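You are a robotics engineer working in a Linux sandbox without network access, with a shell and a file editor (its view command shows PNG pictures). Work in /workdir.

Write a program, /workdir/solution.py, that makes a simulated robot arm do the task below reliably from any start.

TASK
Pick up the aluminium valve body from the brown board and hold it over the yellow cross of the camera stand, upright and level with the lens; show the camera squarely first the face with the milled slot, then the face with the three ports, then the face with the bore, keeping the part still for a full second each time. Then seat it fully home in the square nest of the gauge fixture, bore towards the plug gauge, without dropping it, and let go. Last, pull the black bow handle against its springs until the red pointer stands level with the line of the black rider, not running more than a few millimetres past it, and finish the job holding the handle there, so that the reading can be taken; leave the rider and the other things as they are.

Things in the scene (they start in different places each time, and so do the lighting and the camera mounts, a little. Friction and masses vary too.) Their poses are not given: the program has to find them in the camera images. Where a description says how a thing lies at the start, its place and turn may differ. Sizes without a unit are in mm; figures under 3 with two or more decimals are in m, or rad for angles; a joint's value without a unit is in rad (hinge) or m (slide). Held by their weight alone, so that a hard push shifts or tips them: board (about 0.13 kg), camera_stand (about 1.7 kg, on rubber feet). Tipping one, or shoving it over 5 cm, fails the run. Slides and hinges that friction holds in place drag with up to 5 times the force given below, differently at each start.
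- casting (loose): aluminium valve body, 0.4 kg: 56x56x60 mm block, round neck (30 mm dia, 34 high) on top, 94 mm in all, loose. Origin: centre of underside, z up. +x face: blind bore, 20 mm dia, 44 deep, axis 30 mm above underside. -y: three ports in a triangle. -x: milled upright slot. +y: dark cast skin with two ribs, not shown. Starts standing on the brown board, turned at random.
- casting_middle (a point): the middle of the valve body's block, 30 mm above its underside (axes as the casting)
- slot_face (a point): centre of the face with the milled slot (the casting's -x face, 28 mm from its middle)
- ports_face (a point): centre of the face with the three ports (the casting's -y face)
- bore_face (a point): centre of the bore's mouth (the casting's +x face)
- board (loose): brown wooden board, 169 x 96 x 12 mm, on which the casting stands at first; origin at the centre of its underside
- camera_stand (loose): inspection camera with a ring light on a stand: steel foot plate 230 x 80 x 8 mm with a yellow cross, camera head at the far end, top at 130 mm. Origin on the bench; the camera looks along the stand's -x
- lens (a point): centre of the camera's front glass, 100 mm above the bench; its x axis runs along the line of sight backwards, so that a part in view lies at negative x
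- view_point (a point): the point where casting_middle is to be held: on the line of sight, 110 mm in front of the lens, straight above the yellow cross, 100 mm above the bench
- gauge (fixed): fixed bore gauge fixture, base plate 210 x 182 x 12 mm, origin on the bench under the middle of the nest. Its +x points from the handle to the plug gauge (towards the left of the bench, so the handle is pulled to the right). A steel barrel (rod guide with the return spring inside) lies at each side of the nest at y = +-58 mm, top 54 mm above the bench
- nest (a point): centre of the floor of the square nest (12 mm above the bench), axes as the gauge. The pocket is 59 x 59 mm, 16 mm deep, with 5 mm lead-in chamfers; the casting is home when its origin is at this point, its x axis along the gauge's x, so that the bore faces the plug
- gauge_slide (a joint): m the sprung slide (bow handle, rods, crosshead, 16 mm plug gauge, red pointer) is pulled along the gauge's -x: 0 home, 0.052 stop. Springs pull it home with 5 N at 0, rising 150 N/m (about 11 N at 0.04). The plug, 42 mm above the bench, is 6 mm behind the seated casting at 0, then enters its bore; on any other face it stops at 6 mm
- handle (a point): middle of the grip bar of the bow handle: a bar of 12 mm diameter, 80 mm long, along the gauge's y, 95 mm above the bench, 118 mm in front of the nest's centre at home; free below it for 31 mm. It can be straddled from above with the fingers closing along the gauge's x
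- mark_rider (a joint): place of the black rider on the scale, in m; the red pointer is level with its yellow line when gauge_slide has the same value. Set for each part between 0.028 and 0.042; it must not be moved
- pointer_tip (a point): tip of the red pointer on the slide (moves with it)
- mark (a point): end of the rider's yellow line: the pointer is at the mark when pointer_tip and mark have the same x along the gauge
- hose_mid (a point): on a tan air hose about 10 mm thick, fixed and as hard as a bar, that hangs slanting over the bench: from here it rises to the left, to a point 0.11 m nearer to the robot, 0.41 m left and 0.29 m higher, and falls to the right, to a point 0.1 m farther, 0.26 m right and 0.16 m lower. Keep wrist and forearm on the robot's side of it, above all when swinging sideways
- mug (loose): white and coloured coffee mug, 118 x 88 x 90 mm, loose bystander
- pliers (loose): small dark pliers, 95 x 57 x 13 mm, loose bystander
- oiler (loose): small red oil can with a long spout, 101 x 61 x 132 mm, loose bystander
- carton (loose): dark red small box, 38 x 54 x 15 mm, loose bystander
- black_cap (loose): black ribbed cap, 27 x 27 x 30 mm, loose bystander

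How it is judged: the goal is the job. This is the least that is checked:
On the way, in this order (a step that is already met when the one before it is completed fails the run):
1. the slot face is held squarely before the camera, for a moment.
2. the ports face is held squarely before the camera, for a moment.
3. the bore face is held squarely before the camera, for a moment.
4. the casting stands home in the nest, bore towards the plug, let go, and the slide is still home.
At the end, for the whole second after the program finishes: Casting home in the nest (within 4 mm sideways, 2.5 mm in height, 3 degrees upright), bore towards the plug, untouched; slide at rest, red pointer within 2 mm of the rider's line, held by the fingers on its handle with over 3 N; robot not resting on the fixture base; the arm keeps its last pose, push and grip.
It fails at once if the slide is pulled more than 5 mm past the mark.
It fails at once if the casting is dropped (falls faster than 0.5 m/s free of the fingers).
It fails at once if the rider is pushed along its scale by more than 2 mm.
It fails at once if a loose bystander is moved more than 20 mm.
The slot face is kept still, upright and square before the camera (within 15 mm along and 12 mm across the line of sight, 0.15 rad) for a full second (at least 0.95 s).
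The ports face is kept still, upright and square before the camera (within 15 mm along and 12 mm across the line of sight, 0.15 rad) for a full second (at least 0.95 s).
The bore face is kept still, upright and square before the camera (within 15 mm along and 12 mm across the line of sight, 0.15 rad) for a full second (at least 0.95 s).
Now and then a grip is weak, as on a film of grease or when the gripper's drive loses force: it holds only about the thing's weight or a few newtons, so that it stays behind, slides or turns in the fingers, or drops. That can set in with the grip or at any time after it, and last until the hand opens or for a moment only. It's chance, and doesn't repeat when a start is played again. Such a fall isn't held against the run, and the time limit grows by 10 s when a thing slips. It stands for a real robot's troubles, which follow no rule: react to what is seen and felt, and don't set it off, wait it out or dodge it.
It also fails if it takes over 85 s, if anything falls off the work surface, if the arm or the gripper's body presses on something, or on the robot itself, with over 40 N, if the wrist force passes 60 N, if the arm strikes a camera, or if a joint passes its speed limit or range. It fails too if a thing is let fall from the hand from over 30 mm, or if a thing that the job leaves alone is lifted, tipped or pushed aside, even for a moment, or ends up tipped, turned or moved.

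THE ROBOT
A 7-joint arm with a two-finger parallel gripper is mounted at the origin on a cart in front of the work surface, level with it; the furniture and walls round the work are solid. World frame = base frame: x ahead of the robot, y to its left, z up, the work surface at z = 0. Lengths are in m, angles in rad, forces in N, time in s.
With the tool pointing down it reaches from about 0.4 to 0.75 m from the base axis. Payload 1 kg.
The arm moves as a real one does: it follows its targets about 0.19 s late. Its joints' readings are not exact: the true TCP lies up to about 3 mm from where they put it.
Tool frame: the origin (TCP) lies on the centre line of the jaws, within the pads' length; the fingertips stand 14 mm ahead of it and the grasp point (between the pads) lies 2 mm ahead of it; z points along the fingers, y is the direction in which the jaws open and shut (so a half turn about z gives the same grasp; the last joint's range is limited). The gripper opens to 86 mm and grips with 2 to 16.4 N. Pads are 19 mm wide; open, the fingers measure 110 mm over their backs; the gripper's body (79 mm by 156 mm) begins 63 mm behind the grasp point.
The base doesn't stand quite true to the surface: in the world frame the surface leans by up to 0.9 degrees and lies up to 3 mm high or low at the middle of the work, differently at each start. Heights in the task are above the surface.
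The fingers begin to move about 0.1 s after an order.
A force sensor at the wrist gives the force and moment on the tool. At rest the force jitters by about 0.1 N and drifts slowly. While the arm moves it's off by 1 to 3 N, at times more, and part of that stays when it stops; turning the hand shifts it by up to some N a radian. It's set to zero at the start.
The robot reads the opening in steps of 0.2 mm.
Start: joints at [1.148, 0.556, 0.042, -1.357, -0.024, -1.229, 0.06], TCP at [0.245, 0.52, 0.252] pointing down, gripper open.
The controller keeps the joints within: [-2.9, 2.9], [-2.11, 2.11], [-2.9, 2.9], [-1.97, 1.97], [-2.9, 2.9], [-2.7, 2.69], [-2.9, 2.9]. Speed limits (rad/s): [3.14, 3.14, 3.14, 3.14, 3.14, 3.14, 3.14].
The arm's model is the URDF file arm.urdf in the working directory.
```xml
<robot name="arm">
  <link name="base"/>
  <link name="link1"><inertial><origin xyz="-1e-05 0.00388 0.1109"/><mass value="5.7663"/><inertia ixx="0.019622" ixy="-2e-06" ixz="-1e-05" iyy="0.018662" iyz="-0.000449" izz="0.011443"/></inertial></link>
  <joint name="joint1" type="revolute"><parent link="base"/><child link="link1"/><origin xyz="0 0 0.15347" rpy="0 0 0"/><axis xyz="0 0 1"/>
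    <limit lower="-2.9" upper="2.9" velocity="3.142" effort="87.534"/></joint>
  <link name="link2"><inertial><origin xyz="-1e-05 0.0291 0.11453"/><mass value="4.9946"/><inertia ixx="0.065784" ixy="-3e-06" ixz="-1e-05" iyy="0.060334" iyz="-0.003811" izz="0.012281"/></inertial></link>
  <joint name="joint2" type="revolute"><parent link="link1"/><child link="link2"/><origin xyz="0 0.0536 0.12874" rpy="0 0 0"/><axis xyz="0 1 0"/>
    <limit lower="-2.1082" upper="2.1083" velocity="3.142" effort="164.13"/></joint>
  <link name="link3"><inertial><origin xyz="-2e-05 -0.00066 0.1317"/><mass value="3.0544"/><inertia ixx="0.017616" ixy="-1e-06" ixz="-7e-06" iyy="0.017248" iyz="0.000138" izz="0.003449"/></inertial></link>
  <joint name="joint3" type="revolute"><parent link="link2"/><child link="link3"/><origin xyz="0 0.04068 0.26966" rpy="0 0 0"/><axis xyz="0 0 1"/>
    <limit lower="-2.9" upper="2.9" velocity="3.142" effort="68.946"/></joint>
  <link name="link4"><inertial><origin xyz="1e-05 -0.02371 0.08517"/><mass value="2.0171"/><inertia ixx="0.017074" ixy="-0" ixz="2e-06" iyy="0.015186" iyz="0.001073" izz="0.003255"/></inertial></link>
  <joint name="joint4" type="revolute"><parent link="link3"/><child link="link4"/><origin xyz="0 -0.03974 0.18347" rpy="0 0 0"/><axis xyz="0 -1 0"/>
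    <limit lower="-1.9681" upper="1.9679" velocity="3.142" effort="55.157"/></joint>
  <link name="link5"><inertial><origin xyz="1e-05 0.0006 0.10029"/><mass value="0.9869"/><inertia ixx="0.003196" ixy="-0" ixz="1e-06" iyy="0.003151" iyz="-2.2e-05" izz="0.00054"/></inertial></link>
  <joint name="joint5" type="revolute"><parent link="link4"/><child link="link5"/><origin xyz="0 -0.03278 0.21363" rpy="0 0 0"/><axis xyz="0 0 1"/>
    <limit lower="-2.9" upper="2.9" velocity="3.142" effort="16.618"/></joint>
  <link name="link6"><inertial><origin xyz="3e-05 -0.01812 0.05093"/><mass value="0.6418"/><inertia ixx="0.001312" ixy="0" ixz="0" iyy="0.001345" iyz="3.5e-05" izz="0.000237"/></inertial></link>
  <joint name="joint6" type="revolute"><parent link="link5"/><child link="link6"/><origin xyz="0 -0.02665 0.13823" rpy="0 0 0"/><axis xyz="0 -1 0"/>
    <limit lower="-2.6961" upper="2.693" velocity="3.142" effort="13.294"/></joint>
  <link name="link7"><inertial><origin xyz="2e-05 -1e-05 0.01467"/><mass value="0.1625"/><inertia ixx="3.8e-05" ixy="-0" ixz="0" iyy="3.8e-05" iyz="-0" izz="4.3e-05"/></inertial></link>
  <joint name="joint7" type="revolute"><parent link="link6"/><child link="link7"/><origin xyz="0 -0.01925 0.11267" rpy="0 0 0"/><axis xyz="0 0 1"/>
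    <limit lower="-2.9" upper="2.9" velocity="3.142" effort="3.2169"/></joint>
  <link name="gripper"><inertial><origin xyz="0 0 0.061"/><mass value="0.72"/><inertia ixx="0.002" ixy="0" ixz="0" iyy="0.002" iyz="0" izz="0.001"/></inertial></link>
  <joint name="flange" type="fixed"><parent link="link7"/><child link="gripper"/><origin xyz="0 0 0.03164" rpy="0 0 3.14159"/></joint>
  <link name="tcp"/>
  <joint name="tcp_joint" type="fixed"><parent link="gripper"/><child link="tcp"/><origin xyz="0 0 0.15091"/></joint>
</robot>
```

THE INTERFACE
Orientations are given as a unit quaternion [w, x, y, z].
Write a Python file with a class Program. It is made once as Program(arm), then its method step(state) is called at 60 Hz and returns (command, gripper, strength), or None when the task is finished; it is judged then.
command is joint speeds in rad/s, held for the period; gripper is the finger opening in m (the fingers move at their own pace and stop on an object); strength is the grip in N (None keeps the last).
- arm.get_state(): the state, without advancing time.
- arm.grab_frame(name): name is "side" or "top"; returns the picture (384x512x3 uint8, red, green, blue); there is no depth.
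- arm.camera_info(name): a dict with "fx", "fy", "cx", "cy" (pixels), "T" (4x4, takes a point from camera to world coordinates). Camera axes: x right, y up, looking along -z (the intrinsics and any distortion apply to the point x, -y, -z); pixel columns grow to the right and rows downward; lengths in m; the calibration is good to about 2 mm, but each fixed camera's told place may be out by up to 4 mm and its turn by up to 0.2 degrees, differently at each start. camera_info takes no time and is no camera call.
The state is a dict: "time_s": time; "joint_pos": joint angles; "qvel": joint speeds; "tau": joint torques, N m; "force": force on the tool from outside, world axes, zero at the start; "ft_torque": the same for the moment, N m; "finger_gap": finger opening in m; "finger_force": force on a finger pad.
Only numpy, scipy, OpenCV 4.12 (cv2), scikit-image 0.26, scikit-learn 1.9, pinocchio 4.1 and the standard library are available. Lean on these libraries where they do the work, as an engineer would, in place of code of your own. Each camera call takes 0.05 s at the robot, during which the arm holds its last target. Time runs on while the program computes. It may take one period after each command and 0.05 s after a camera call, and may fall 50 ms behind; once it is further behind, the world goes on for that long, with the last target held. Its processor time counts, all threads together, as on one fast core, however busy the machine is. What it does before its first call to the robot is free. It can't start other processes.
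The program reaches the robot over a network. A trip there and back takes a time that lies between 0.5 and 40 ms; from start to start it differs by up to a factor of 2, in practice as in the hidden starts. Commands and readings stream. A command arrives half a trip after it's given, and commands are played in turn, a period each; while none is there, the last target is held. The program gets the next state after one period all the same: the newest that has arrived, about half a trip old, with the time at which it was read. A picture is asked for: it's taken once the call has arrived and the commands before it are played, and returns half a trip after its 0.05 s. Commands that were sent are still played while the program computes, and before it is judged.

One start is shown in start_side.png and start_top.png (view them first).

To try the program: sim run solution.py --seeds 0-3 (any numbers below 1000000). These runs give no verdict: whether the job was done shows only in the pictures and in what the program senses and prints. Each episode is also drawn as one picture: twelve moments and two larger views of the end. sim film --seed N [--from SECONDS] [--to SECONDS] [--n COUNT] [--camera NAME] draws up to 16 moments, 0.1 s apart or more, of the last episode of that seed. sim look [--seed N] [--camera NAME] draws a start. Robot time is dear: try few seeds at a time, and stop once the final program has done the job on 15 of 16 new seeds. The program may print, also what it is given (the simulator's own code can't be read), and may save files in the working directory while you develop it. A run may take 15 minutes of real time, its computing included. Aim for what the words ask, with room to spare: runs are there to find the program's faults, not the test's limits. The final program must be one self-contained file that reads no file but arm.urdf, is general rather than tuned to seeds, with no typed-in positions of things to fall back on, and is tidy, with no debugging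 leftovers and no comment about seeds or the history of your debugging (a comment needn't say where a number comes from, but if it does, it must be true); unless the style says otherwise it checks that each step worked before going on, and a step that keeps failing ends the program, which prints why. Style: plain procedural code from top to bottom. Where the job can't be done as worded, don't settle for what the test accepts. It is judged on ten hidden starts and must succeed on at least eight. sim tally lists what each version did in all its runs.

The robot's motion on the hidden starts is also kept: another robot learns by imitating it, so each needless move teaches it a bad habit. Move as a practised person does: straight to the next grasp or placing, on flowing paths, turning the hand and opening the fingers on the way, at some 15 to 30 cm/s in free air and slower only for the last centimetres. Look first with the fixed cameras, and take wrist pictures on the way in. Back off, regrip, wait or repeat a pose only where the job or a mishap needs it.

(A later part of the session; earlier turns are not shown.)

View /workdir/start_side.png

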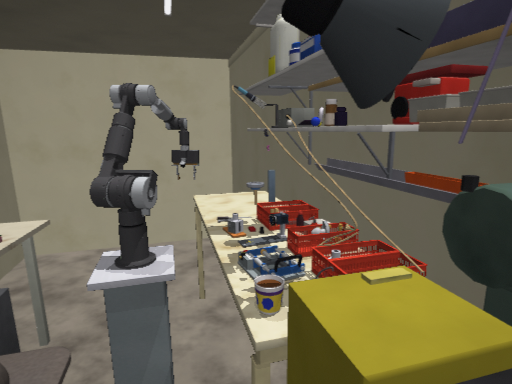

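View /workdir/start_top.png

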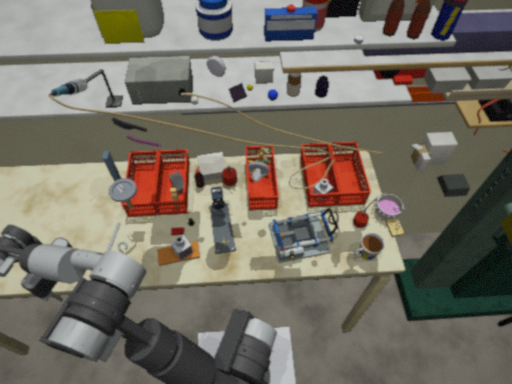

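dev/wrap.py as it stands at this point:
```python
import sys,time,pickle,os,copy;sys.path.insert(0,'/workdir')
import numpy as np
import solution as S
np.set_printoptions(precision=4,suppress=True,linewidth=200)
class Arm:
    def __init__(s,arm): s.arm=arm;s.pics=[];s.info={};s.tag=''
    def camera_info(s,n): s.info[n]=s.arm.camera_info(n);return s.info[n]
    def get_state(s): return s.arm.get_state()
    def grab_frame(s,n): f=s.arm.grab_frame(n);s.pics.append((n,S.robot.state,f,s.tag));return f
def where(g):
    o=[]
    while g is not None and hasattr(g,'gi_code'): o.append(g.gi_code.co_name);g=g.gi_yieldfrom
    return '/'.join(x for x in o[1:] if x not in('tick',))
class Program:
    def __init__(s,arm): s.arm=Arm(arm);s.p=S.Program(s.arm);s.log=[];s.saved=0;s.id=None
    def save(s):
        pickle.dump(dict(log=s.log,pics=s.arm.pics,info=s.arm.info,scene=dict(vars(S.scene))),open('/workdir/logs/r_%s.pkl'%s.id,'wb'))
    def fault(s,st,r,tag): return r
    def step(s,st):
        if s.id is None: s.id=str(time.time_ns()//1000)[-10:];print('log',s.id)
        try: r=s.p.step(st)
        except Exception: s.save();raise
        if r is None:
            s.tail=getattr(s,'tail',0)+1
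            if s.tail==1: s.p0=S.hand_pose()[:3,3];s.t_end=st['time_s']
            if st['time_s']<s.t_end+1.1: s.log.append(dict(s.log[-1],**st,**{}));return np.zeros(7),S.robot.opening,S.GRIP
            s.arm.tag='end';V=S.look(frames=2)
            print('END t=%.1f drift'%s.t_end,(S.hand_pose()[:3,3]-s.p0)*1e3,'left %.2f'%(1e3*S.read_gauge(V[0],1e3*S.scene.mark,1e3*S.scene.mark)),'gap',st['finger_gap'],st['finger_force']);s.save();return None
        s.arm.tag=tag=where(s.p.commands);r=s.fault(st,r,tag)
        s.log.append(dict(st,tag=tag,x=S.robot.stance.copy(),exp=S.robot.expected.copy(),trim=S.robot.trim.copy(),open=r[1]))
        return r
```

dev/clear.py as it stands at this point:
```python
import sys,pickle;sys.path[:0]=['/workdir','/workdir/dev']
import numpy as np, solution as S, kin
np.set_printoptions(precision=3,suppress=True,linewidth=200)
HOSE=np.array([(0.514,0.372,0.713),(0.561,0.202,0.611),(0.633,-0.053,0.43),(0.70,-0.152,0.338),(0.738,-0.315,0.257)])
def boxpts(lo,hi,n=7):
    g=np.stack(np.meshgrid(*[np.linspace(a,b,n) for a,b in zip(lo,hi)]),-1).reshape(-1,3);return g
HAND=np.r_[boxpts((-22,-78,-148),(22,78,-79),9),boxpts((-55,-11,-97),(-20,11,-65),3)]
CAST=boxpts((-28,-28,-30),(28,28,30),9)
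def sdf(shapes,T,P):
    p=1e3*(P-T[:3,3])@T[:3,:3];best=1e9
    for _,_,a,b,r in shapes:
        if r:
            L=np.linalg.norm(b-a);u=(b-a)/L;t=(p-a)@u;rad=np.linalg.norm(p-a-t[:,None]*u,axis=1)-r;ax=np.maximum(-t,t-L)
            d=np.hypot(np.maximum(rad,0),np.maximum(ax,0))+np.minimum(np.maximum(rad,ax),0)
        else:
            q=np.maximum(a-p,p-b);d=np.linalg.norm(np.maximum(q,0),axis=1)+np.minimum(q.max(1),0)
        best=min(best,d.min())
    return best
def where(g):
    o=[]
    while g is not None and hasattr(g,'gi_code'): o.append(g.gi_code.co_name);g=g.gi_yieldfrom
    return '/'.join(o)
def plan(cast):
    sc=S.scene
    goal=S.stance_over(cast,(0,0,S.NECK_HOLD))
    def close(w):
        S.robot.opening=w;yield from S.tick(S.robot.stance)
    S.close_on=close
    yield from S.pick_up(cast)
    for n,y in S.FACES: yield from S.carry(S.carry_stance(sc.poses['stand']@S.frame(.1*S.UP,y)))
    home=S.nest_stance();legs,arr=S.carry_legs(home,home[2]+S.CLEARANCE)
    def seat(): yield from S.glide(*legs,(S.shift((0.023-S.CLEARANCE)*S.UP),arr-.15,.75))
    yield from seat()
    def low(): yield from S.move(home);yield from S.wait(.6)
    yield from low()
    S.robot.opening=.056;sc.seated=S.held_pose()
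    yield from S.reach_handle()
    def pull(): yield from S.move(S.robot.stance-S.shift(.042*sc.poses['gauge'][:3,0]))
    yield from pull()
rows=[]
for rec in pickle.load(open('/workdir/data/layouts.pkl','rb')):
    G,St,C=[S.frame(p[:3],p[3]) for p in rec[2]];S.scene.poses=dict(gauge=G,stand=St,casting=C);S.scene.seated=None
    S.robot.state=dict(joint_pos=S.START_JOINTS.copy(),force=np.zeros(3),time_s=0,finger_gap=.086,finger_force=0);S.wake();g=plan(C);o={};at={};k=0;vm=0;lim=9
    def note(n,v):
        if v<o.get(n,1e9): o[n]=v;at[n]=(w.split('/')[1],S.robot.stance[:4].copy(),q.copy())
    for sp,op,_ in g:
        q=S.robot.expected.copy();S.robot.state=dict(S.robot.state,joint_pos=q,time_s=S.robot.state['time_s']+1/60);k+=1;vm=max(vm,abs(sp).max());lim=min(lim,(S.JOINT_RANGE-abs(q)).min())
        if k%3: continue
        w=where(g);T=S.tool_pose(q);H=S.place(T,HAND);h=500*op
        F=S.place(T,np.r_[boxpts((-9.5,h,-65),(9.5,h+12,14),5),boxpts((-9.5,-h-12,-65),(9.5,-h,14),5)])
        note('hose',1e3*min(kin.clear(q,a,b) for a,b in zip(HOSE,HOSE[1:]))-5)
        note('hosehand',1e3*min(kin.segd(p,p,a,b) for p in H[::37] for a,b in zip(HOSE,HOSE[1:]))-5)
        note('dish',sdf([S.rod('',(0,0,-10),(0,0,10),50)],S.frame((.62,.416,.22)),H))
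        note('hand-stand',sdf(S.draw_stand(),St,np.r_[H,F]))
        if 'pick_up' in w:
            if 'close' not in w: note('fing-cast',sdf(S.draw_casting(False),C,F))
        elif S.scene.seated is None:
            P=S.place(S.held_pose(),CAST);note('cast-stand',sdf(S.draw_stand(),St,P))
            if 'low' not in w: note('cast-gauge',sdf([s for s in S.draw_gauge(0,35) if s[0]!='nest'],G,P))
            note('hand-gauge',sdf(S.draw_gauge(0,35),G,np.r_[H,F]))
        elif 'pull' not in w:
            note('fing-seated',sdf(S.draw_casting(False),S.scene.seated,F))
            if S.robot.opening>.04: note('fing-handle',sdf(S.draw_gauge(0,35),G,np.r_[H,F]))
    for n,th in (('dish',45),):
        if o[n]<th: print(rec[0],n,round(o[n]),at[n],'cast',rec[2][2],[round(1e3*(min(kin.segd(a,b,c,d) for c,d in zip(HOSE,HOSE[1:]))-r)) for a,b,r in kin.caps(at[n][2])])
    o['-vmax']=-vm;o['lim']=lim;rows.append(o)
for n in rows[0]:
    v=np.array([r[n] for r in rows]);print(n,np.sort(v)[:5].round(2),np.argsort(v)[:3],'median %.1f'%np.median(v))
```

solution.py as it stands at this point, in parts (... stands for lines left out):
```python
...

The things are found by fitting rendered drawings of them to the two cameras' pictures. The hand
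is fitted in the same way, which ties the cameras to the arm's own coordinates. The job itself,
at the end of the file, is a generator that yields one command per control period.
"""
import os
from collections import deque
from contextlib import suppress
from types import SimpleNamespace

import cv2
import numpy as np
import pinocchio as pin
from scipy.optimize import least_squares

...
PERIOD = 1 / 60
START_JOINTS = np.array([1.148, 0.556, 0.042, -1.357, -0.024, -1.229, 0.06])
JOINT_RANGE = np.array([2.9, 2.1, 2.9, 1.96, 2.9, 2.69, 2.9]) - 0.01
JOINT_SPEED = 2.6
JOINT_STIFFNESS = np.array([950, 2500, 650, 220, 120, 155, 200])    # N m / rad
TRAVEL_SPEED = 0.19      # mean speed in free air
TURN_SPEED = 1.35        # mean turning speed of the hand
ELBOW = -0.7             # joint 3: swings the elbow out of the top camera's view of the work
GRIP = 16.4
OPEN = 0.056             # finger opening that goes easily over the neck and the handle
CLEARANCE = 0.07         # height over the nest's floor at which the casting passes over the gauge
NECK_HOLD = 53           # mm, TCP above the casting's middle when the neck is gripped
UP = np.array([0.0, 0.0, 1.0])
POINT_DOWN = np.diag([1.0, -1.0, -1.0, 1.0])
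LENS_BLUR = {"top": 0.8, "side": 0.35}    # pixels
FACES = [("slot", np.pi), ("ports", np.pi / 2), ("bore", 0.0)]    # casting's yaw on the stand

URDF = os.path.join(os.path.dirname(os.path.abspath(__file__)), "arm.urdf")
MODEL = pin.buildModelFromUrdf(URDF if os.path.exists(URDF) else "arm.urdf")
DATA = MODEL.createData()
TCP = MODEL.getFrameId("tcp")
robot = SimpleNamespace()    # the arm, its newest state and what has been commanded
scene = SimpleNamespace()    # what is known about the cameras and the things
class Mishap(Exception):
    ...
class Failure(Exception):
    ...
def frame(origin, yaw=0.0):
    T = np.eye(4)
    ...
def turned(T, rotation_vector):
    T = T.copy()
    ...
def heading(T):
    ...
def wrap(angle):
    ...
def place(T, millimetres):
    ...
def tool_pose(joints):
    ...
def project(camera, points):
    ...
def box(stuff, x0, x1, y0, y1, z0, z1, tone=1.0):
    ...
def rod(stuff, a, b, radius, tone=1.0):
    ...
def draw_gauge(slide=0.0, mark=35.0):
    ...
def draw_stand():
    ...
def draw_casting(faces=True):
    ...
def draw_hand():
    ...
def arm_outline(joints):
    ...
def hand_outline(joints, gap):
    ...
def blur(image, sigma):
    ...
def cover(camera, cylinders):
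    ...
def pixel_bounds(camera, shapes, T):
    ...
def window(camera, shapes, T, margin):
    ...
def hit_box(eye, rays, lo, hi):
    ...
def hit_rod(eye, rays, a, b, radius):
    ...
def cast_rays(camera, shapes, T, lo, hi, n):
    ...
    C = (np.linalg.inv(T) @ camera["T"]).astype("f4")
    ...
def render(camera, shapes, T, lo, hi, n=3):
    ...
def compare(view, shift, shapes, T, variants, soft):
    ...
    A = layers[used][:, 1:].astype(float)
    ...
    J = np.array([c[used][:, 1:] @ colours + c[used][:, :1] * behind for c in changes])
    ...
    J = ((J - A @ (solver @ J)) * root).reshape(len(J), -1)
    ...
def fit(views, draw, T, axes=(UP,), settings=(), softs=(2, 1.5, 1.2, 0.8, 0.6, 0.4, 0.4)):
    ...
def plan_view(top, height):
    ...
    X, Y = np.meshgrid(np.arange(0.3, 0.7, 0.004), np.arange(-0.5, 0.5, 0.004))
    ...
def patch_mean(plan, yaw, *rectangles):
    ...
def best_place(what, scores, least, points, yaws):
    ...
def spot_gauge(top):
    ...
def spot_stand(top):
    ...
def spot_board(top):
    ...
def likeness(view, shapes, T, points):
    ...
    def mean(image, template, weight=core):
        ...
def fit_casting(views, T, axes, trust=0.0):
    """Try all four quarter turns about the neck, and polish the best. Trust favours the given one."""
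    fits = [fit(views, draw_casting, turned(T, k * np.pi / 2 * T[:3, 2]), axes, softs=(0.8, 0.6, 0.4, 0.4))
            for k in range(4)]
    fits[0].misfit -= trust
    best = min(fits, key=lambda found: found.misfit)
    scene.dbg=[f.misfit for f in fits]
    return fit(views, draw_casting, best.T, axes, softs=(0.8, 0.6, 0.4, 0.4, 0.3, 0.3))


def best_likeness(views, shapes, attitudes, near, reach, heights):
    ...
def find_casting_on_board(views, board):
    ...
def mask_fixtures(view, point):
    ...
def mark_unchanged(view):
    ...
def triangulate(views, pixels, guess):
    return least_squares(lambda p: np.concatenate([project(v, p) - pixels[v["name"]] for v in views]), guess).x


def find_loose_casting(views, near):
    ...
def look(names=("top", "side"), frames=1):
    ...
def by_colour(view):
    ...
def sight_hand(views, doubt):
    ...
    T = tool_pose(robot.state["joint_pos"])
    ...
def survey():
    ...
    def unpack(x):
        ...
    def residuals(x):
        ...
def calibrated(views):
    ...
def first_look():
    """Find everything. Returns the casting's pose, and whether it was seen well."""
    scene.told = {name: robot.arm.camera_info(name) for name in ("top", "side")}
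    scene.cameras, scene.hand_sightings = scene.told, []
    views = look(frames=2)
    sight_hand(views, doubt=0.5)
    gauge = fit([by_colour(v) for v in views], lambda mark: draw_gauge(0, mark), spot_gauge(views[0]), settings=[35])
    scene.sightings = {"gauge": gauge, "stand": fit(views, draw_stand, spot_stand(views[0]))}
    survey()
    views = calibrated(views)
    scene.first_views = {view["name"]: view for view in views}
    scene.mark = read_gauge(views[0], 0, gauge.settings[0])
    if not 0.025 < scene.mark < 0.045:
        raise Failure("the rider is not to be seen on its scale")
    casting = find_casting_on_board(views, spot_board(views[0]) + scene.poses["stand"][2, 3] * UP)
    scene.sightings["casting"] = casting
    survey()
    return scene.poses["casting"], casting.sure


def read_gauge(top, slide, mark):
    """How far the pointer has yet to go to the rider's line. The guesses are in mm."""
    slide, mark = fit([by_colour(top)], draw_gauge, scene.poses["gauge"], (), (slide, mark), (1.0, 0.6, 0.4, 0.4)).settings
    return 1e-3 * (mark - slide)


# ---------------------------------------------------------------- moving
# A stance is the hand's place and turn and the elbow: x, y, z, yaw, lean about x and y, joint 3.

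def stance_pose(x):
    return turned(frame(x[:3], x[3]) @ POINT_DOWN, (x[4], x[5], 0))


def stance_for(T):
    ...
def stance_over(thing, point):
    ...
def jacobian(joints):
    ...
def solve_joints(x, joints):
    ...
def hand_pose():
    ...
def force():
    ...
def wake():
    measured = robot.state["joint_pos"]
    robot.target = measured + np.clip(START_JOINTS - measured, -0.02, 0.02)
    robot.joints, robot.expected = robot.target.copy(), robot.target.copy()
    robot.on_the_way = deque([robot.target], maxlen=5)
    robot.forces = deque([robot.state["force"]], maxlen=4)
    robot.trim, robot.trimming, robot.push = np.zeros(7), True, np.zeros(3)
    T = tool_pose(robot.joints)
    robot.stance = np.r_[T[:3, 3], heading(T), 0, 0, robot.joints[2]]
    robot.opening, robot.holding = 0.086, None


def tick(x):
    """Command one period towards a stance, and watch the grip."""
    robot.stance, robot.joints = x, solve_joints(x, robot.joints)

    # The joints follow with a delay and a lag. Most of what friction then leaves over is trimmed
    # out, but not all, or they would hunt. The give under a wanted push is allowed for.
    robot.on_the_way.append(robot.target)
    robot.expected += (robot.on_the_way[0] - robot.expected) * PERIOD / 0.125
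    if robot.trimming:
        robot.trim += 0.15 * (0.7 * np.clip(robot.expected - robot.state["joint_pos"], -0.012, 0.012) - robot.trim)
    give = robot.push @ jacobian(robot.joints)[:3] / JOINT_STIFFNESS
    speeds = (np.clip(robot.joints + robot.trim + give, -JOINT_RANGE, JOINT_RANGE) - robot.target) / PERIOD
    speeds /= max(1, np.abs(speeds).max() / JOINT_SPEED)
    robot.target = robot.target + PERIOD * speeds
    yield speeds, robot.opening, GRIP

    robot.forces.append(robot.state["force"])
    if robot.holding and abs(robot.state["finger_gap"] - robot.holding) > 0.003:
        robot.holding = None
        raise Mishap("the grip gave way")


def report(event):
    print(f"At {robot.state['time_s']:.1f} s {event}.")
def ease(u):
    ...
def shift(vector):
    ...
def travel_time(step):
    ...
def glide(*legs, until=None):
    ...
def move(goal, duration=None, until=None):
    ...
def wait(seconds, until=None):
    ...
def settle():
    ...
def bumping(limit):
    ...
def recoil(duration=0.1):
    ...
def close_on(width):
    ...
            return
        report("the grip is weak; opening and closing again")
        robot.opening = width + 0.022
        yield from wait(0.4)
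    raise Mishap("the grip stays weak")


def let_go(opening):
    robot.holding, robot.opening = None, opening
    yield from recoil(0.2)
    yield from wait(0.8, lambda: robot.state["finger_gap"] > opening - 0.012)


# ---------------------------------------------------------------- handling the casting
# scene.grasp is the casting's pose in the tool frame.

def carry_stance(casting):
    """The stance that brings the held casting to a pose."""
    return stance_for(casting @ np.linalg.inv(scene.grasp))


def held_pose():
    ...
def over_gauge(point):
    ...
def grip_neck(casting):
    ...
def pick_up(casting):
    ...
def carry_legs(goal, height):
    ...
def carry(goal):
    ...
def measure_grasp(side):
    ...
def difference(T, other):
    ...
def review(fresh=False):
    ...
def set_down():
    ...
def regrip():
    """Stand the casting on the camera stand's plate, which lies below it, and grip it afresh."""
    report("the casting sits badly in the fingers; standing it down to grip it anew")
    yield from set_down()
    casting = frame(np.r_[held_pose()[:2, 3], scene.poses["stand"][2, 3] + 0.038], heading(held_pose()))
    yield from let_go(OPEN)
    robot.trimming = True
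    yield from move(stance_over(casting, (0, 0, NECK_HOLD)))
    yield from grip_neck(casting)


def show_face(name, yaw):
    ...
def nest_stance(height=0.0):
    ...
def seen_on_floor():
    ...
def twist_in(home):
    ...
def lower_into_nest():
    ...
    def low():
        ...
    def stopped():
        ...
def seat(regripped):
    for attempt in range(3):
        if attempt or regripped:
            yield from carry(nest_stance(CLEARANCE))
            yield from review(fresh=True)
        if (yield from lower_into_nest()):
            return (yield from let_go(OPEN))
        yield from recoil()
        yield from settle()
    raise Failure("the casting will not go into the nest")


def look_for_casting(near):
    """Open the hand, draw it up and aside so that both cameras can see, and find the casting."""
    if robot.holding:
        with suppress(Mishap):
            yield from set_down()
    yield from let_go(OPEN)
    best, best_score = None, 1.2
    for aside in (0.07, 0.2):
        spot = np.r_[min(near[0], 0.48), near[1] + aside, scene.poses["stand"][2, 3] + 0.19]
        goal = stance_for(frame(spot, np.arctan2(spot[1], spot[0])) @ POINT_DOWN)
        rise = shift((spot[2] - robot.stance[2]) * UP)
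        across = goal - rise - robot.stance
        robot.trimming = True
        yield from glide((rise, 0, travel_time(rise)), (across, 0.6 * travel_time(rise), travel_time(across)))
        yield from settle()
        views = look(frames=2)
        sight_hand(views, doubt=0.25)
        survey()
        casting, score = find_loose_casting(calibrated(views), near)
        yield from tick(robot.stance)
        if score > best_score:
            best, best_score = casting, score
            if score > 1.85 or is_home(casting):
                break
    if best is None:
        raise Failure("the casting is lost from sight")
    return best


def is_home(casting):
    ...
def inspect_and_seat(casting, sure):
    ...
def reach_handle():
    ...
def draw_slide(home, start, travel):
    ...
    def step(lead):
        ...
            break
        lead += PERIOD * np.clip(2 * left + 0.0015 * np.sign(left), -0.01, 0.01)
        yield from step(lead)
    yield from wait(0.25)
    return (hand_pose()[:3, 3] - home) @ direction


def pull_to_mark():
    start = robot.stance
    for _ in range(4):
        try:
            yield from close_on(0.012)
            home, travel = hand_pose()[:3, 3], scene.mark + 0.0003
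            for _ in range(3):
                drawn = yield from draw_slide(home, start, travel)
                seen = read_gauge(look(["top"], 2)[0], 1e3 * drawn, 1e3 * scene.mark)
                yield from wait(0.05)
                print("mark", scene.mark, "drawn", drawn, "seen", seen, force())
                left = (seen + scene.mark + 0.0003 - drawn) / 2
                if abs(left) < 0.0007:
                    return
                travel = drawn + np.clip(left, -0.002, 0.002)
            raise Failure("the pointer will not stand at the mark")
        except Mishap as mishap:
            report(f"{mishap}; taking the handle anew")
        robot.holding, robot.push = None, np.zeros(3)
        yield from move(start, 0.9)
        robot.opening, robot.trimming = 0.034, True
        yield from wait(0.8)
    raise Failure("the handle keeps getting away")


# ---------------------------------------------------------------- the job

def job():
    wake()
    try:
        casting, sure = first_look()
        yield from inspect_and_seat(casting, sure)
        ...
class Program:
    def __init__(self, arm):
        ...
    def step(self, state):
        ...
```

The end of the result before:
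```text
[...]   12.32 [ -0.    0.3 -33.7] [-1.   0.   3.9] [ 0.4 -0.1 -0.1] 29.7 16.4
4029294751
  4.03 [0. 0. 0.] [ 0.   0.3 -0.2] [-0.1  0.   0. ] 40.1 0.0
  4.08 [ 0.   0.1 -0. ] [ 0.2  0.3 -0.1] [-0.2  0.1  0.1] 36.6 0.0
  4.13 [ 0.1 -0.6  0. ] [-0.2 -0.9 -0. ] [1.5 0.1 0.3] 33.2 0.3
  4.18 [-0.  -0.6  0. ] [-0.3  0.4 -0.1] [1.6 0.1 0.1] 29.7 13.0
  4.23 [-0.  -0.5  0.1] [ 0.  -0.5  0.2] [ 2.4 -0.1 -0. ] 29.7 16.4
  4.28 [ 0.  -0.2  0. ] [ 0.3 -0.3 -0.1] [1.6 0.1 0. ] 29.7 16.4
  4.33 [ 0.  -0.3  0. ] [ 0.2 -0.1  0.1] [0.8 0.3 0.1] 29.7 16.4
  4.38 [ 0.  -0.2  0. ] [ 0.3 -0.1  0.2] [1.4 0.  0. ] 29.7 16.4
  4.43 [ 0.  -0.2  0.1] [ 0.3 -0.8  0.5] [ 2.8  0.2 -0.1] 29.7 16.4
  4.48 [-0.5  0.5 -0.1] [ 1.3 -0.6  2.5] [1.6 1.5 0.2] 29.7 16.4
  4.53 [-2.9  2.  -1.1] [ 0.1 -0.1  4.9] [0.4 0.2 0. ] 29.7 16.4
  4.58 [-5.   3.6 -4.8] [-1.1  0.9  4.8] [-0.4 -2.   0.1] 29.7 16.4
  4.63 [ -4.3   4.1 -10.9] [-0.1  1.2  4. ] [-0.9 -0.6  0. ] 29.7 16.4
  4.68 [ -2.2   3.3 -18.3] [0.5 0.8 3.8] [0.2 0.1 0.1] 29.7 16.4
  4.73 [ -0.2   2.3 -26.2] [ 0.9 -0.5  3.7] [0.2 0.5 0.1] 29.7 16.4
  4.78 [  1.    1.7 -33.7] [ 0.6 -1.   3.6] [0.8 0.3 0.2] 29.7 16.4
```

```bash
cd /workdir && export OMP_NUM_THREADS=1 OPENBLAS_NUM_THREADS=1 && cp solution.py dev/solution_verbose.py && python - <<'E'
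import re
s=open('solution.py').read()
def between(a,b,new):
    global s
    i=s.index(a);j=s.index(b,i);s=s[:i]+new+s[j:]
def sub(a,b):
    global s
    assert a in s,a
    s=s.replace(a,b)
s=re.sub(r'\n +print\(("  cand"|"  grasp"|"floor"|"seat"|"mark"|name, off)[^\n]*','',s)
sub("    scene.dbg=[f.misfit for f in fits]\n","")
between("def read_gauge(","# ---------------------------------------------------------------- moving",'''def read_gauge(top, slide, mark):
    """Where the slide and the rider stand. The guesses are in mm."""
    found = fit([by_colour(top)], draw_gauge, scene.poses["gauge"], (), (slide, mark), (1.0, 0.6, 0.4, 0.4))
    return 1e-3 * found.settings


''')
sub('''    scene.mark = read_gauge(views[0], 0, gauge.settings[0])
''','''    slide, scene.rider = read_gauge(views[0], 0, gauge.settings[0])
    scene.mark = scene.rider - slide    # an error common to both drops out
''')
sub('''    gauge = fit([by_colour(v) for v in views], lambda mark: draw_gauge(0, mark), spot_gauge(views[0]), settings=[35])
''','''    gauge = fit([by_colour(view) for view in views], lambda mark: draw_gauge(0, mark),
                spot_gauge(views[0]), settings=[35])
''')
between("def pull_to_mark():","# ---------------------------------------------------------------- the job",'''def pointer_error(drawn):
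    """How far the pointer has yet to go. Of three ways to tell, a shadow or a slip may spoil one."""
    slide, rider = read_gauge(look(["top"], frames=2)[0], 1e3 * drawn, 1e3 * scene.mark)
    return np.median([scene.mark - (drawn - FINGER_GIVE), scene.rider - slide, rider - slide])


def pull_to_mark():
    start = robot.stance
    for _ in range(4):
        try:
            yield from close_on(0.012)
            home, travel = hand_pose()[:3, 3], scene.mark
            for _ in range(3):
                drawn = yield from draw_slide(home, start, travel)
                left = pointer_error(drawn)
                yield from wait(0.05)
                if abs(left) < 0.0009:
                    return
                travel = drawn + np.clip(left, -0.003, 0.003)
            raise Failure("the pointer will not stand at the mark")
        except Mishap as mishap:
            report(f"{mishap}; taking the handle anew")
        robot.holding, robot.push = None, np.zeros(3)
        yield from move(start, 0.9)
        robot.opening, robot.trimming = 0.034, True
        yield from wait(0.8)
    raise Failure("the handle keeps getting away")


''')
sub("CLEARANCE = 0.07 ","FINGER_GIVE = 0.0003     # how far the pulled slide lags behind what the joints say\nCLEARANCE = 0.07 ")
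sub('''    if robot.holding:
        with suppress(Mishap):
            yield from set_down()
    yield from let_go(OPEN)
''','''    robot.holding = None
    yield from wait(0.15)
    if scene.grasp is not None and robot.state["finger_gap"] > 0.015 and robot.state["finger_force"] > 1:
        yield from set_down()
    yield from let_go(OPEN)
''')
sub("from contextlib import suppress\n","")
sub('''def let_go(opening):
    robot.holding, robot.opening = None, opening
    yield from recoil(0.2)
    yield from wait(0.8, lambda: robot.state["finger_gap"] > opening - 0.012)
''','''def let_go():
    robot.holding, robot.opening, scene.grasp = None, OPEN, None
    yield from recoil(0.2)
    if not (yield from wait(1.0, lambda: robot.state["finger_gap"] > OPEN - 0.012)):
        raise Failure("the fingers will not open")
''')
s=s.replace("let_go(OPEN)","let_go()")
sub("robot.opening, robot.holding = 0.086, None","robot.opening, robot.holding, scene.grasp = 0.086, None, None")
sub("# scene.grasp is the casting's pose in the tool frame.","# scene.grasp is the casting's pose in the tool frame, or None while the hand is empty.")
open('solution.py','w').write(s)
s=open('dev/wrap.py').read()
s=s.replace("'left %.2f'%(1e3*S.read_gauge(V[0],1e3*S.scene.mark,1e3*S.scene.mark))","'mark %.1f'%(1e3*S.scene.mark),'slide,rider',1e3*S.read_gauge(V[0],1e3*S.scene.mark,1e3*S.scene.mark)")
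open('dev/wrap.py','w').write(s)
E
awk 'length>110{print FILENAME": "FNR": "length}' solution.py; python -m pyflakes solution.py 2>&1 | head; grep -n "print(" solution.py; sed -n '/^# -* moving/,$p' solution.py
```

```text
solution.py: 509: 111
solution.py: 695: 115
solution.py: 852: 121
solution.py: 868: 111
solution.py: 871: 116
solution.py: 1048: 111
solution.py: 1083: 115
709:    print(f"At {robot.state['time_s']:.1f} s {event}.")
1156:        print(f"Stopped: {failure}.")
# ---------------------------------------------------------------- moving
# A stance is the hand's place and turn and the elbow: x, y, z, yaw, lean about x and y, joint 3.

def stance_pose(x):
    return turned(frame(x[:3], x[3]) @ POINT_DOWN, (x[4], x[5], 0))


def stance_for(T):
    """The stance for a tool pose, with the nearest yaw that joint 7 allows."""
    axis = -T[:3, 2]
    lean = np.cross(UP, axis) / np.sinc(np.arccos(min(axis[2], 1)) / np.pi)
    middle = np.arctan2(T[1, 3], T[0, 3]) - 0.45
    yaw = middle + np.clip(wrap(heading(turned(T, -lean)) - middle), -2.7, 2.7)
    return np.r_[T[:3, 3], yaw, lean[:2], ELBOW]


def stance_over(thing, point):
    """The stance that brings the TCP down to a point of a thing (in mm), the jaws along its x axis."""
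    return stance_for(thing @ frame(1e-3 * np.array(point), -np.pi / 2) @ POINT_DOWN)


def jacobian(joints):
    return pin.computeFrameJacobian(MODEL, DATA, joints, TCP, pin.LOCAL_WORLD_ALIGNED)


def solve_joints(x, joints):
    goal, joints, free = stance_pose(x), joints.copy(), [0, 1, 3, 4, 5, 6]
    joints[2] = x[6]
    for _ in range(2):
        T, J = tool_pose(joints), jacobian(joints)[:, free]
        error = np.r_[goal[:3, 3] - T[:3, 3], pin.log3(goal[:3, :3] @ T[:3, :3].T)]
        joints[free] += np.linalg.solve(J.T @ J + 1e-5 * np.eye(6), J.T @ error)
    return np.clip(joints, -JOINT_RANGE, JOINT_RANGE)


def hand_pose():
    return tool_pose(robot.state["joint_pos"])


def force():
    """The wrist force, smoothed over the last few periods."""
    return np.mean(robot.forces, 0)


def wake():
    measured = robot.state["joint_pos"]
    robot.target = measured + np.clip(START_JOINTS - measured, -0.02, 0.02)
    robot.joints, robot.expected = robot.target.copy(), robot.target.copy()
    robot.on_the_way = deque([robot.target], maxlen=5)
    robot.forces = deque([robot.state["force"]], maxlen=4)
    robot.trim, robot.trimming, robot.push = np.zeros(7), True, np.zeros(3)
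    T = tool_pose(robot.joints)
    robot.stance = np.r_[T[:3, 3], heading(T), 0, 0, robot.joints[2]]
    robot.opening, robot.holding, scene.grasp = 0.086, None, None


def tick(x):
    """Command one period towards a stance, and watch the grip."""
    robot.stance, robot.joints = x, solve_joints(x, robot.joints)

    # The joints follow with a delay and a lag. Most of what friction then leaves over is trimmed
    # out, but not all, or they would hunt. The give under a wanted push is allowed for.
    robot.on_the_way.append(robot.target)
    robot.expected += (robot.on_the_way[0] - robot.expected) * PERIOD / 0.125
    if robot.trimming:
        robot.trim += 0.15 * (0.7 * np.clip(robot.expected - robot.state["joint_pos"], -0.012, 0.012) - robot.trim)
    give = robot.push @ jacobian(robot.joints)[:3] / JOINT_STIFFNESS
    speeds = (np.clip(robot.joints + robot.trim + give, -JOINT_RANGE, JOINT_RANGE) - robot.target) / PERIOD
    speeds /= max(1, np.abs(speeds).max() / JOINT_SPEED)
    robot.target = robot.target + PERIOD * speeds
    yield speeds, robot.opening, GRIP

    robot.forces.append(robot.state["force"])
    if robot.holding and abs(robot.state["finger_gap"] - robot.holding) > 0.003:
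        robot.holding = None
        raise Mishap("the grip gave way")


def report(event):
    print(f"At {robot.state['time_s']:.1f} s {event}.")


def ease(u):
    return 0.5 - 0.5 * np.cos(np.pi * np.clip(u, 0, 1))


def shift(vector):
    return np.r_[vector, np.zeros(4)]


def travel_time(step):
    return max(np.linalg.norm(step[:3]) / TRAVEL_SPEED, np.abs(step[3:]).max() / TURN_SPEED, 0.5)


def glide(*legs, until=None):
    """Follow legs (change of stance, start time, duration) that overlap into one flowing path.

    Returns whether the path was cut short by until().
    """
    start, end = robot.stance, max(begin + duration for _, begin, duration in legs)
    for t in np.arange(PERIOD, end + PERIOD, PERIOD):
        yield from tick(start + sum(step * ease((t - begin) / duration) for step, begin, duration in legs))
        if until and until():
            return True
    return False


def move(goal, duration=None, until=None):
    step = goal - robot.stance
    return (yield from glide((step, 0, duration or travel_time(step)), until=until))


def wait(seconds, until=None):
    end = robot.state["time_s"] + seconds
    while robot.state["time_s"] < end:
        if until and until():
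            return True
        yield from tick(robot.stance)
    return False


def settle():
    """Let the arm catch up with its commands."""
    yield from wait(0.15)
    yield from wait(0.6, lambda: np.all(np.abs(robot.target - robot.expected) < [0.002] * 6 + [0.008]))


def bumping(limit):
    """A test for a wrist force that differs from the present one by more than the limit."""
    before = force()
    return lambda: np.linalg.norm(force() - before) > limit


def recoil(duration=0.1):
    """Take back what has been commanded beyond the hand's real place."""
    robot.trimming = False
    yield from move(np.r_[hand_pose()[:3, 3], robot.stance[3:]], duration)


def close_on(width):
    """Close the fingers gently on something of this width; if they feel weak, take it anew."""
    robot.trimming = False
    for _ in range(3):
        while robot.opening > width - 0.006:
            robot.opening -= 0.07 * PERIOD
            yield from tick(robot.stance)
        robot.opening = 0.0
        firm = yield from wait(0.5, lambda: robot.state["finger_force"] > 0.7 * GRIP)
        yield from wait(0.05)
        if abs(robot.state["finger_gap"] - width) > 0.003:
            raise Mishap("the fingers missed")
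        if firm:
            robot.holding = robot.state["finger_gap"]
            return
        report("the grip is weak; opening and closing again")
        robot.opening = width + 0.022
        yield from wait(0.4)
    raise Mishap("the grip stays weak")


def let_go():
    robot.holding, robot.opening, scene.grasp = None, OPEN, None
    yield from recoil(0.2)
    if not (yield from wait(1.0, lambda: robot.state["finger_gap"] > OPEN - 0.012)):
        raise Failure("the fingers will not open")


# ---------------------------------------------------------------- handling the casting
# scene.grasp is the casting's pose in the tool frame, or None while the hand is empty.

def carry_stance(casting):
    """The stance that brings the held casting to a pose."""
    return stance_for(casting @ np.linalg.inv(scene.grasp))


def held_pose():
    return hand_pose() @ scene.grasp


def over_gauge(point):
    gauge = scene.poses["gauge"]
    return np.all(np.abs((point - gauge[:3, 3]) @ gauge[:3, :2]) < (0.17, 0.14))


def grip_neck(casting):
    yield from settle()
    yield from close_on(0.030)
    scene.grasp = np.linalg.inv(hand_pose()) @ casting
    scene.grasp[1, 3] = 0    # the jaws centre it


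def pick_up(casting):
    """Grip the neck from above, which leaves all four faces free."""
    x, y = casting[:2, 3]
    twist = 0.0
    if np.hypot(x, y) > 0.57:    # the hand's long body is turned aside from the clutter at the back
        twist = np.clip(wrap(2 * (np.arctan2(y, x) - heading(casting)) + np.pi) / 2, -0.5, 0.5)
    goal = stance_over(casting @ frame(0, twist), (0, 0, NECK_HOLD))
    robot.opening, robot.trimming = OPEN, True
    down = shift(-0.05 * casting[:3, 2])
    across = goal - down - robot.stance
    time = travel_time(across)
    if (yield from glide((across, 0, time), (down, 0.8 * time, 0.9), until=bumping(8))):
        yield from recoil()
        raise Mishap("the hand bumped into something on the way to the casting")
    yield from grip_neck(casting)


def carry_legs(goal, height):
    """A path that lifts the casting to a height and swings it across to over the goal.

    It comes in towards the robot early and goes out late, which keeps the wrist clear of the hose
    and the casting clear of the lens. Returns the legs and the time when it arrives.
    """
    rise = shift((height - robot.stance[2]) * UP)
    across = goal - robot.stance
    across[2] = 0
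    time, lift_time = travel_time(across), 0.4 + 5 * abs(rise[2])
    begin = 0 if rise[2] < 0.02 else lift_time * (0.85 if over_gauge(robot.stance[:3]) else 0.5)
    outward = scene.poses["stand"][:3, 0]
    depth = across[:3] @ outward
    radial = shift(depth * outward)
    legs = [(rise, 0, lift_time), (across - radial, begin, time), (radial, begin + 0.2 * time * (depth > 0), 0.8 * time)]
    return legs, begin + time


def carry(goal):
    robot.trimming = True
    if (yield from glide(*carry_legs(goal, goal[2])[0], until=bumping(14))):
        yield from recoil()
        raise Mishap("the casting bumped into something")
    yield from settle()
    robot.trimming = False


def measure_grasp(side):
    """The casting's pose in the tool frame, by the side camera."""
    T, hand = held_pose(), hand_pose()
    rough, _ = best_likeness([side], draw_casting(), [T[:3, :3]], T[:3, 3], 0, np.arange(-0.026, 0.008, 0.002))
    sight = (T[:3, 3] - side["T"][:3, 3]) * (1, 1, 0)
    sight /= np.linalg.norm(sight)
    axes = [UP, hand[:3, 1]] if abs(sight @ hand[:3, 1]) > 0.7 else [UP]    # it can swing only about the jaws' axis
    found = fit_casting([side], rough, axes, trust=0.1)
    pixel = project(side, T[:3, 3])
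    freedom = np.diag([0.001, 0.001, 0.005])    # it slides along the fingers most readily
    rates = project(side, T[:3, 3] + freedom @ hand[:3, :3].T) - pixel
    moved = freedom @ np.linalg.pinv(rates.T) @ (found.pixels["side"] - pixel)
    grasp = np.linalg.inv(hand) @ found.T
    grasp[:3, 3] = scene.grasp[:3, 3] + moved * (1, 0, 1)
    return grasp


def difference(T, other):
    """The shift and the rotation vector that take the other pose to T."""
    return T[:3, 3] - other[:3, 3], pin.log3(T[:3, :3] @ other[:3, :3].T)


def review(fresh=False):
    """With the arm at rest, refine the survey and the grasp. Returns the grasp as measured.

    Small differences are mostly noise and count only in part, unless a fresh measure is asked for.
    """
    views = look(("side", "top"))
    sight_hand(views, doubt=0.25)
    survey()
    grasp = measure_grasp(calibrated(views)[0])
    moved, turn = difference(grasp, scene.grasp)
    if not fresh and abs(moved[2]) < 0.004 and np.linalg.norm(turn) < 0.12:
        moved, turn = 0.7 * moved, (0, 0, 0.25 * turn[2])
    scene.grasp = turned(scene.grasp, turn)
    scene.grasp[:3, 3] += moved
    yield from tick(robot.stance)
    return grasp


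def set_down():
    """Lower the casting until it stands on something."""
    robot.trimming, touching = False, bumping(4)
    height = held_pose()[2, 3] - 0.030 - scene.poses["stand"][2, 3]
    quick = max(height - 0.014, 0)
    if not (yield from move(robot.stance - shift(quick * UP), 0.8, touching)):
        yield from move(robot.stance - shift((height - quick + 0.005) * UP), 1.4, touching)


def regrip():
    """Stand the casting on the camera stand's plate, which lies below it, and grip it afresh."""
    report("the casting sits badly in the fingers; standing it down to grip it anew")
    yield from set_down()
    casting = frame(np.r_[held_pose()[:2, 3], scene.poses["stand"][2, 3] + 0.038], heading(held_pose()))
    yield from let_go()
    robot.trimming = True
    yield from move(stance_over(casting, (0, 0, NECK_HOLD)))
    yield from grip_neck(casting)


def show_face(name, yaw):
    """Hold a face squarely before the lens, and still for over a second."""
    view_pose = frame(0.1 * UP, yaw)
    for _ in range(5):
        yield from carry(carry_stance(scene.poses["stand"] @ view_pose))
        start = robot.state["time_s"]
        grasp = yield from review()
        aside, _, below = 1e3 * grasp[:3, 3]
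        if robot.state["finger_force"] < 0.5 * GRIP or below > NECK_HOLD + 10 or abs(aside) > 7:
            yield from regrip()
            continue
        off, askew = difference(held_pose(), scene.poses["stand"] @ view_pose)
        if np.linalg.norm(off) > 0.008 or np.linalg.norm(askew) > 0.08:
            continue
        yield from wait(start + 1.15 - robot.state["time_s"])
        slid = measure_grasp(look(["side"])[0])[2, 3] - grasp[2, 3]
        yield from tick(robot.stance)
        if slid < 0.0028:
            return
        report(f"the casting has slid in the fingers; showing the {name} face again")
        scene.grasp[2, 3] = grasp[2, 3] + slid
    raise Failure(f"the {name} face can't be held still before the camera")


def nest_stance(height=0.0):
    return carry_stance(scene.poses["gauge"] @ frame((0.042 + height) * UP))


def seen_on_floor():
    """Whether the side camera sees the held casting down on the nest's floor."""
    side = mask_fixtures(look(["side"])[0], held_pose()[:3, 3])
    off = (hand_pose() @ measure_grasp(side))[:3, 3] - place(scene.poses["gauge"], (0, 0, 42))
    return np.all(np.abs(off) < (0.008, 0.008, 0.004))


def twist_in(home):
    """Turn a casting that is caught on the chamfers to and fro. Returns the hand's yaw if it drops in."""
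    caught = hand_pose()[2, 3]
    for angle, duration in ((0.1, 0.6), (-0.1, 1.0)):
        goal = np.r_[robot.stance[:3], home[3] + angle, home[4:]]
        if (yield from move(goal, duration, lambda: hand_pose()[2, 3] < caught - 0.0015)):
            return heading(turned(hand_pose(), (-home[4], -home[5], 0)))
    return None


def lower_into_nest():
    """Carry the casting over the nest and lower it. Returns whether it stands on the floor."""
    home, bumped = nest_stance(), bumping(14)
    legs, arrival = carry_legs(home, home[2] + CLEARANCE)
    robot.trimming = True
    if (yield from glide(*legs, (shift((0.023 - CLEARANCE) * UP), arrival - 0.15, 0.75), until=bumped)):
        yield from recoil()
        return seen_on_floor()
    yield from wait(0.1)
    hanging, robot.trimming = force()[2], False

    def low():
        return hand_pose()[2, 3] - home[2] < 0.005

    def stopped():
        return bumped() or (low() and force()[2] - hanging > 4)

    for twisted in (False, True):
        felt = yield from move(home - shift(0.003 * UP), 0.6 if twisted else 1.1, stopped)
        felt = felt or (yield from move(home - shift(0.007 * UP), 0.6, stopped))
        if low() and not felt:
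            raise Mishap("the nest's floor was not felt")
        if low() or twisted:
            return low()
        # Stopped early: it has either slid down in the fingers or is caught on the chamfers.
        yield from move(np.r_[hand_pose()[:3, 3] - 0.003 * UP, robot.stance[3:]], 0.1)
        if seen_on_floor():
            return True
        yaw = yield from twist_in(home)
        if yaw is None:
            return False
        home[3] = yaw


def seat(regripped):
    for attempt in range(3):
        if attempt or regripped:
            yield from carry(nest_stance(CLEARANCE))
            yield from review(fresh=True)
        if (yield from lower_into_nest()):
            return (yield from let_go())
        yield from recoil()
        yield from settle()
    raise Failure("the casting will not go into the nest")


def look_for_casting(near):
    """Open the hand, draw it up and aside so that both cameras can see, and find the casting."""
    robot.holding = None
    yield from wait(0.15)
    if scene.grasp is not None and robot.state["finger_gap"] > 0.015 and robot.state["finger_force"] > 1:
        yield from set_down()
    yield from let_go()
    best, best_score = None, 1.2
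    for aside in (0.07, 0.2):
        spot = np.r_[min(near[0], 0.48), near[1] + aside, scene.poses["stand"][2, 3] + 0.19]
        goal = stance_for(frame(spot, np.arctan2(spot[1], spot[0])) @ POINT_DOWN)
        rise = shift((spot[2] - robot.stance[2]) * UP)
        across = goal - rise - robot.stance
        robot.trimming = True
        yield from glide((rise, 0, travel_time(rise)), (across, 0.6 * travel_time(rise), travel_time(across)))
        yield from settle()
        views = look(frames=2)
        sight_hand(views, doubt=0.25)
        survey()
        casting, score = find_loose_casting(calibrated(views), near)
        yield from tick(robot.stance)
        if score > best_score:
            best, best_score = casting, score
            if score > 1.85 or is_home(casting):
                break
    if best is None:
        raise Failure("the casting is lost from sight")
    return best


def is_home(casting):
    error = np.linalg.inv(scene.poses["gauge"]) @ casting
    return np.linalg.norm(error[:3, 3] - 0.042 * UP) < 0.005 and np.linalg.norm(pin.log3(error[:3, :3])) < 0.15


def inspect_and_seat(casting, sure):
    faces = list(FACES)
    if not sure:
        casting = yield from look_for_casting(casting[:3, 3])
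    for _ in range(4):
        try:
            if casting[2, 2] < 0.75:
                raise Failure("the casting lies on its side")
            yield from pick_up(casting)
            regripped = not faces
            while faces:
                yield from show_face(*faces[0])
                faces.pop(0)
            return (yield from seat(regripped))
        except Mishap as mishap:
            report(f"{mishap}; looking for the casting")
        casting = yield from look_for_casting(hand_pose()[:3, 3])
        if not faces and is_home(casting):
            return
    raise Failure("the casting keeps getting away")


# ---------------------------------------------------------------- pulling the gauge

def reach_handle():
    gauge = scene.poses["gauge"]
    goal = stance_over(gauge, (-117.5, 0, 96))    # a little short, so that closing doesn't draw the slide
    height = max(gauge[2, 3] + 0.142, robot.stance[2])
    rise, down = shift((height - robot.stance[2]) * UP), shift((goal[2] - height) * UP)
    across = goal - robot.stance - rise - down
    time = travel_time(across) + 0.15
    robot.trimming = True
    if (yield from glide((rise, 0, 0.55), (across, 0.4, time), (down, 0.4 + 0.65 * time, 0.7), until=bumping(14))):
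        raise Failure("the hand bumped into something on the way to the handle")
    robot.opening = 0.03
    yield from settle()


def draw_slide(home, start, travel):
    """Draw the gripped handle from its home by the travel, against the springs."""
    direction = -scene.poses["gauge"][:3, 0]
    blocked = bumping(22)

    def step(lead):
        robot.push = direction * (5 * np.clip(lead / 0.003, 0, 1) + 150 * lead)
        yield from tick(start + shift(lead * direction))
        if blocked():
            raise Mishap("the slide is blocked")

    lead = first = (robot.stance - start)[:3] @ direction
    way = travel - (hand_pose()[:3, 3] - home) @ direction
    if abs(way) > 0.005:
        for t in np.arange(PERIOD, 1.1, PERIOD):
            lead = first + (way - 0.003 * np.sign(way)) * ease(t / 1.1)
            yield from step(lead)
        yield from wait(0.2)
    for _ in range(150):
        left = travel - (hand_pose()[:3, 3] - home) @ direction
        if left * np.sign(way) < 0.0003:
            break
        lead += PERIOD * np.clip(2 * left + 0.0015 * np.sign(left), -0.01, 0.01)
        yield from step(lead)
    yield from wait(0.25)
    return (hand_pose()[:3, 3] - home) @ direction


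def pointer_error(drawn):
    """How far the pointer has yet to go. Of three ways to tell, a shadow or a slip may spoil one."""
    slide, rider = read_gauge(look(["top"], frames=2)[0], 1e3 * drawn, 1e3 * scene.mark)
    return np.median([scene.mark - (drawn - FINGER_GIVE), scene.rider - slide, rider - slide])


def pull_to_mark():
    start = robot.stance
    for _ in range(4):
        try:
            yield from close_on(0.012)
            home, travel = hand_pose()[:3, 3], scene.mark
            for _ in range(3):
                drawn = yield from draw_slide(home, start, travel)
                left = pointer_error(drawn)
                yield from wait(0.05)
                if abs(left) < 0.0009:
                    return
                travel = drawn + np.clip(left, -0.003, 0.003)
            raise Failure("the pointer will not stand at the mark")
        except Mishap as mishap:
            report(f"{mishap}; taking the handle anew")
        robot.holding, robot.push = None, np.zeros(3)
        yield from move(start, 0.9)
        robot.opening, robot.trimming = 0.034, True
        yield from wait(0.8)
    raise Failure("the handle keeps getting away")


# ---------------------------------------------------------------- the job

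def job():
    wake()
    try:
        casting, sure = first_look()
        yield from inspect_and_seat(casting, sure)
        yield from reach_handle()
        yield from pull_to_mark()
    except Failure as failure:
        print(f"Stopped: {failure}.")


class Program:
    def __init__(self, arm):
        robot.arm = arm
        self.commands = job()

    def step(self, state):
        robot.state = state
        return next(self.commands, None)
```

```bash
cd /workdir && export OMP_NUM_THREADS=1 OPENBLAS_NUM_THREADS=1 && python - <<'E'
s=open('solution.py').read()
def sub(a,b):
    global s
    assert a in s,a
    s=s.replace(a,b)
sub('''    return least_squares(lambda p: np.concatenate([project(v, p) - pixels[v["name"]] for v in views]), guess).x
''','''    return least_squares(lambda p: np.ravel([project(v, p) - pixels[v["name"]] for v in views]), guess).x
''')
sub('''        robot.trim += 0.15 * (0.7 * np.clip(robot.expected - robot.state["joint_pos"], -0.012, 0.012) - robot.trim)
''','''        error = np.clip(robot.expected - robot.state["joint_pos"], -0.012, 0.012)
        robot.trim += 0.15 * (0.7 * error - robot.trim)
''')
sub('''    legs = [(rise, 0, lift_time), (across - radial, begin, time), (radial, begin + 0.2 * time * (depth > 0), 0.8 * time)]
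''','''    legs = [(rise, 0, lift_time), (across - radial, begin, time),
            (radial, begin + 0.2 * time * (depth > 0), 0.8 * time)]
''')
sub('''    rough, _ = best_likeness([side], draw_casting(), [T[:3, :3]], T[:3, 3], 0, np.arange(-0.026, 0.008, 0.002))
''','''    heights = np.arange(-0.026, 0.008, 0.002)
    rough, _ = best_likeness([side], draw_casting(), [T[:3, :3]], T[:3, 3], 0, heights)
''')
sub('''    axes = [UP, hand[:3, 1]] if abs(sight @ hand[:3, 1]) > 0.7 else [UP]    # it can swing only about the jaws' axis
''','''    jaws = hand[:3, 1]    # it can swing about this axis, which shows when the camera looks along it
    axes = [UP, jaws] if abs(sight @ jaws) > 0.7 else [UP]
''')
sub('''    return np.linalg.norm(error[:3, 3] - 0.042 * UP) < 0.005 and np.linalg.norm(pin.log3(error[:3, :3])) < 0.15
''','''    return np.linalg.norm(off) < 0.005 and np.linalg.norm(askew) < 0.15
''')
sub('''    error = np.linalg.inv(scene.poses["gauge"]) @ casting
''','''    off, askew = difference(casting, home_pose())
''')
sub('''def nest_stance(height=0.0):
    return carry_stance(scene.poses["gauge"] @ frame((0.042 + height) * UP))
''','''def home_pose(height=0.0):
    """The casting's pose at a height over its home in the nest."""
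    return scene.poses["gauge"] @ frame((0.042 + height) * UP)
''')
sub('''    off = (hand_pose() @ measure_grasp(side))[:3, 3] - place(scene.poses["gauge"], (0, 0, 42))
''','''    off, _ = difference(hand_pose() @ measure_grasp(side), home_pose())
''')
sub("home, bumped = nest_stance(), bumping(14)","home, bumped = carry_stance(home_pose()), bumping(14)")
sub("carry(nest_stance(CLEARANCE))","carry(carry_stance(home_pose(CLEARANCE)))")
sub('''    robot.trimming = True
    if (yield from glide((rise, 0, 0.55), (across, 0.4, time), (down, 0.4 + 0.65 * time, 0.7), until=bumping(14))):
''','''    legs = (rise, 0, 0.55), (across, 0.4, time), (down, 0.4 + 0.65 * time, 0.7)
    robot.trimming = True
    if (yield from glide(*legs, until=bumping(14))):
''')
sub("np.linalg.norm(off) > 0.008 or","np.linalg.norm(off) > 0.006 or")
sub('''                if abs(left) < 0.0009:
                    return
''','''                if abs(left) < 0.0009:
                    report(f"the pointer is held {1e3 * abs(left):.1f} mm from the mark")
                    return
''')
sub('Failure("the handle keeps getting away")','Failure("the handle can\'t be drawn to the mark")')
sub('''        if (yield from lower_into_nest()):
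            return (yield from let_go())
''','''        if (yield from lower_into_nest()):
            yield from let_go()
            return
        report("the casting has not gone home")
''')
sub('''            return (yield from seat(regripped))
''','''            yield from seat(regripped)
            return
''')
sub('''def seat(regripped):
''','''def seat(regripped):
    """Put the casting home and let go. A grasp that is new or in doubt is measured first."""
''')
sub('''def inspect_and_seat(casting, sure):
''','''def inspect_and_seat(casting, sure):
    """Show the faces and seat the casting; after a mishap, find it and go on from there."""
''')
sub('''def wake():
''','''def wake():
    """Set up the record of what has been commanded, from the start pose."""
''')
sub('''def reach_handle():
''','''def reach_handle():
    """Arch over the casting's neck and come down astride the handle."""
''')
sub('''    """Draw the gripped handle from its home by the travel, against the springs."""
''','''    """Draw the gripped handle the travel from its home, slowly at the last. Returns how far it is out."""
''')
sub('''    robot.push = direction * (5 *''','''    robot.push = direction * (5 *''')
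open('solution.py','w').write(s)
E
sed -i 's/S.nest_stance()/S.carry_stance(S.home_pose())/' dev/clear.py; awk 'length>110{print FILENAME": "FNR": "length}' solution.py; python - <<'E'
import ast,re
s=open('/workdir/solution.py').read();t=ast.parse(s)
for n in t.body:
    names=[n.name] if hasattr(n,'name') else [x.id for x in getattr(n,'targets',[]) if hasattr(x,'id')]
    for k in names:
        if len(re.findall(r'\b'+k+r'\b',s))<2: print('unused',k)
E
wc -l solution.py; sim run solution.py --seeds 1000-1003
```

```text
unused Program
1180 solution.py
seed 1000: ran (22.31 s, 0.97 s of it while the program computed)
  peaks (forces smoothed over 0.04 s; joint_speed as a share of its limit): {'wrist_N': 11.63, 'joint_speed': 0.77}
  printed:
    At 21.0 s the pointer is held 0.3 mm from the mark.
seed 1001: ran (22.88 s, 1.02 s of it while the program computed)
  peaks (forces smoothed over 0.04 s; joint_speed as a share of its limit): {'wrist_N': 11.14, 'joint_speed': 0.75}
  printed:
    At 21.6 s the pointer is held 0.0 mm from the mark.
seed 1002: ran (21.94 s, 0.99 s of it while the program computed)
  peaks (forces smoothed over 0.04 s; joint_speed as a share of its limit): {'wrist_N': 11.6, 'joint_speed': 0.77}
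  printed:
    At 20.6 s the pointer is held 0.1 mm from the mark.
seed 1003: ran (21.5 s, 0.93 s of it while the program computed)
  peaks (forces smoothed over 0.04 s; joint_speed as a share of its limit): {'wrist_N': 11.51, 'joint_speed': 0.79}
  printed:
    At 20.2 s the pointer is held 0.0 mm from the mark.
seed 1000 drawn, picture: /workdir/pics/film_121_1000.png
seed 1001 drawn, picture: /workdir/pics/film_121_1001.png
seed 1002 drawn, picture: /workdir/pics/film_121_1002.png
seed 1003 drawn, picture: /workdir/pics/film_121_1003.png
4 run
```

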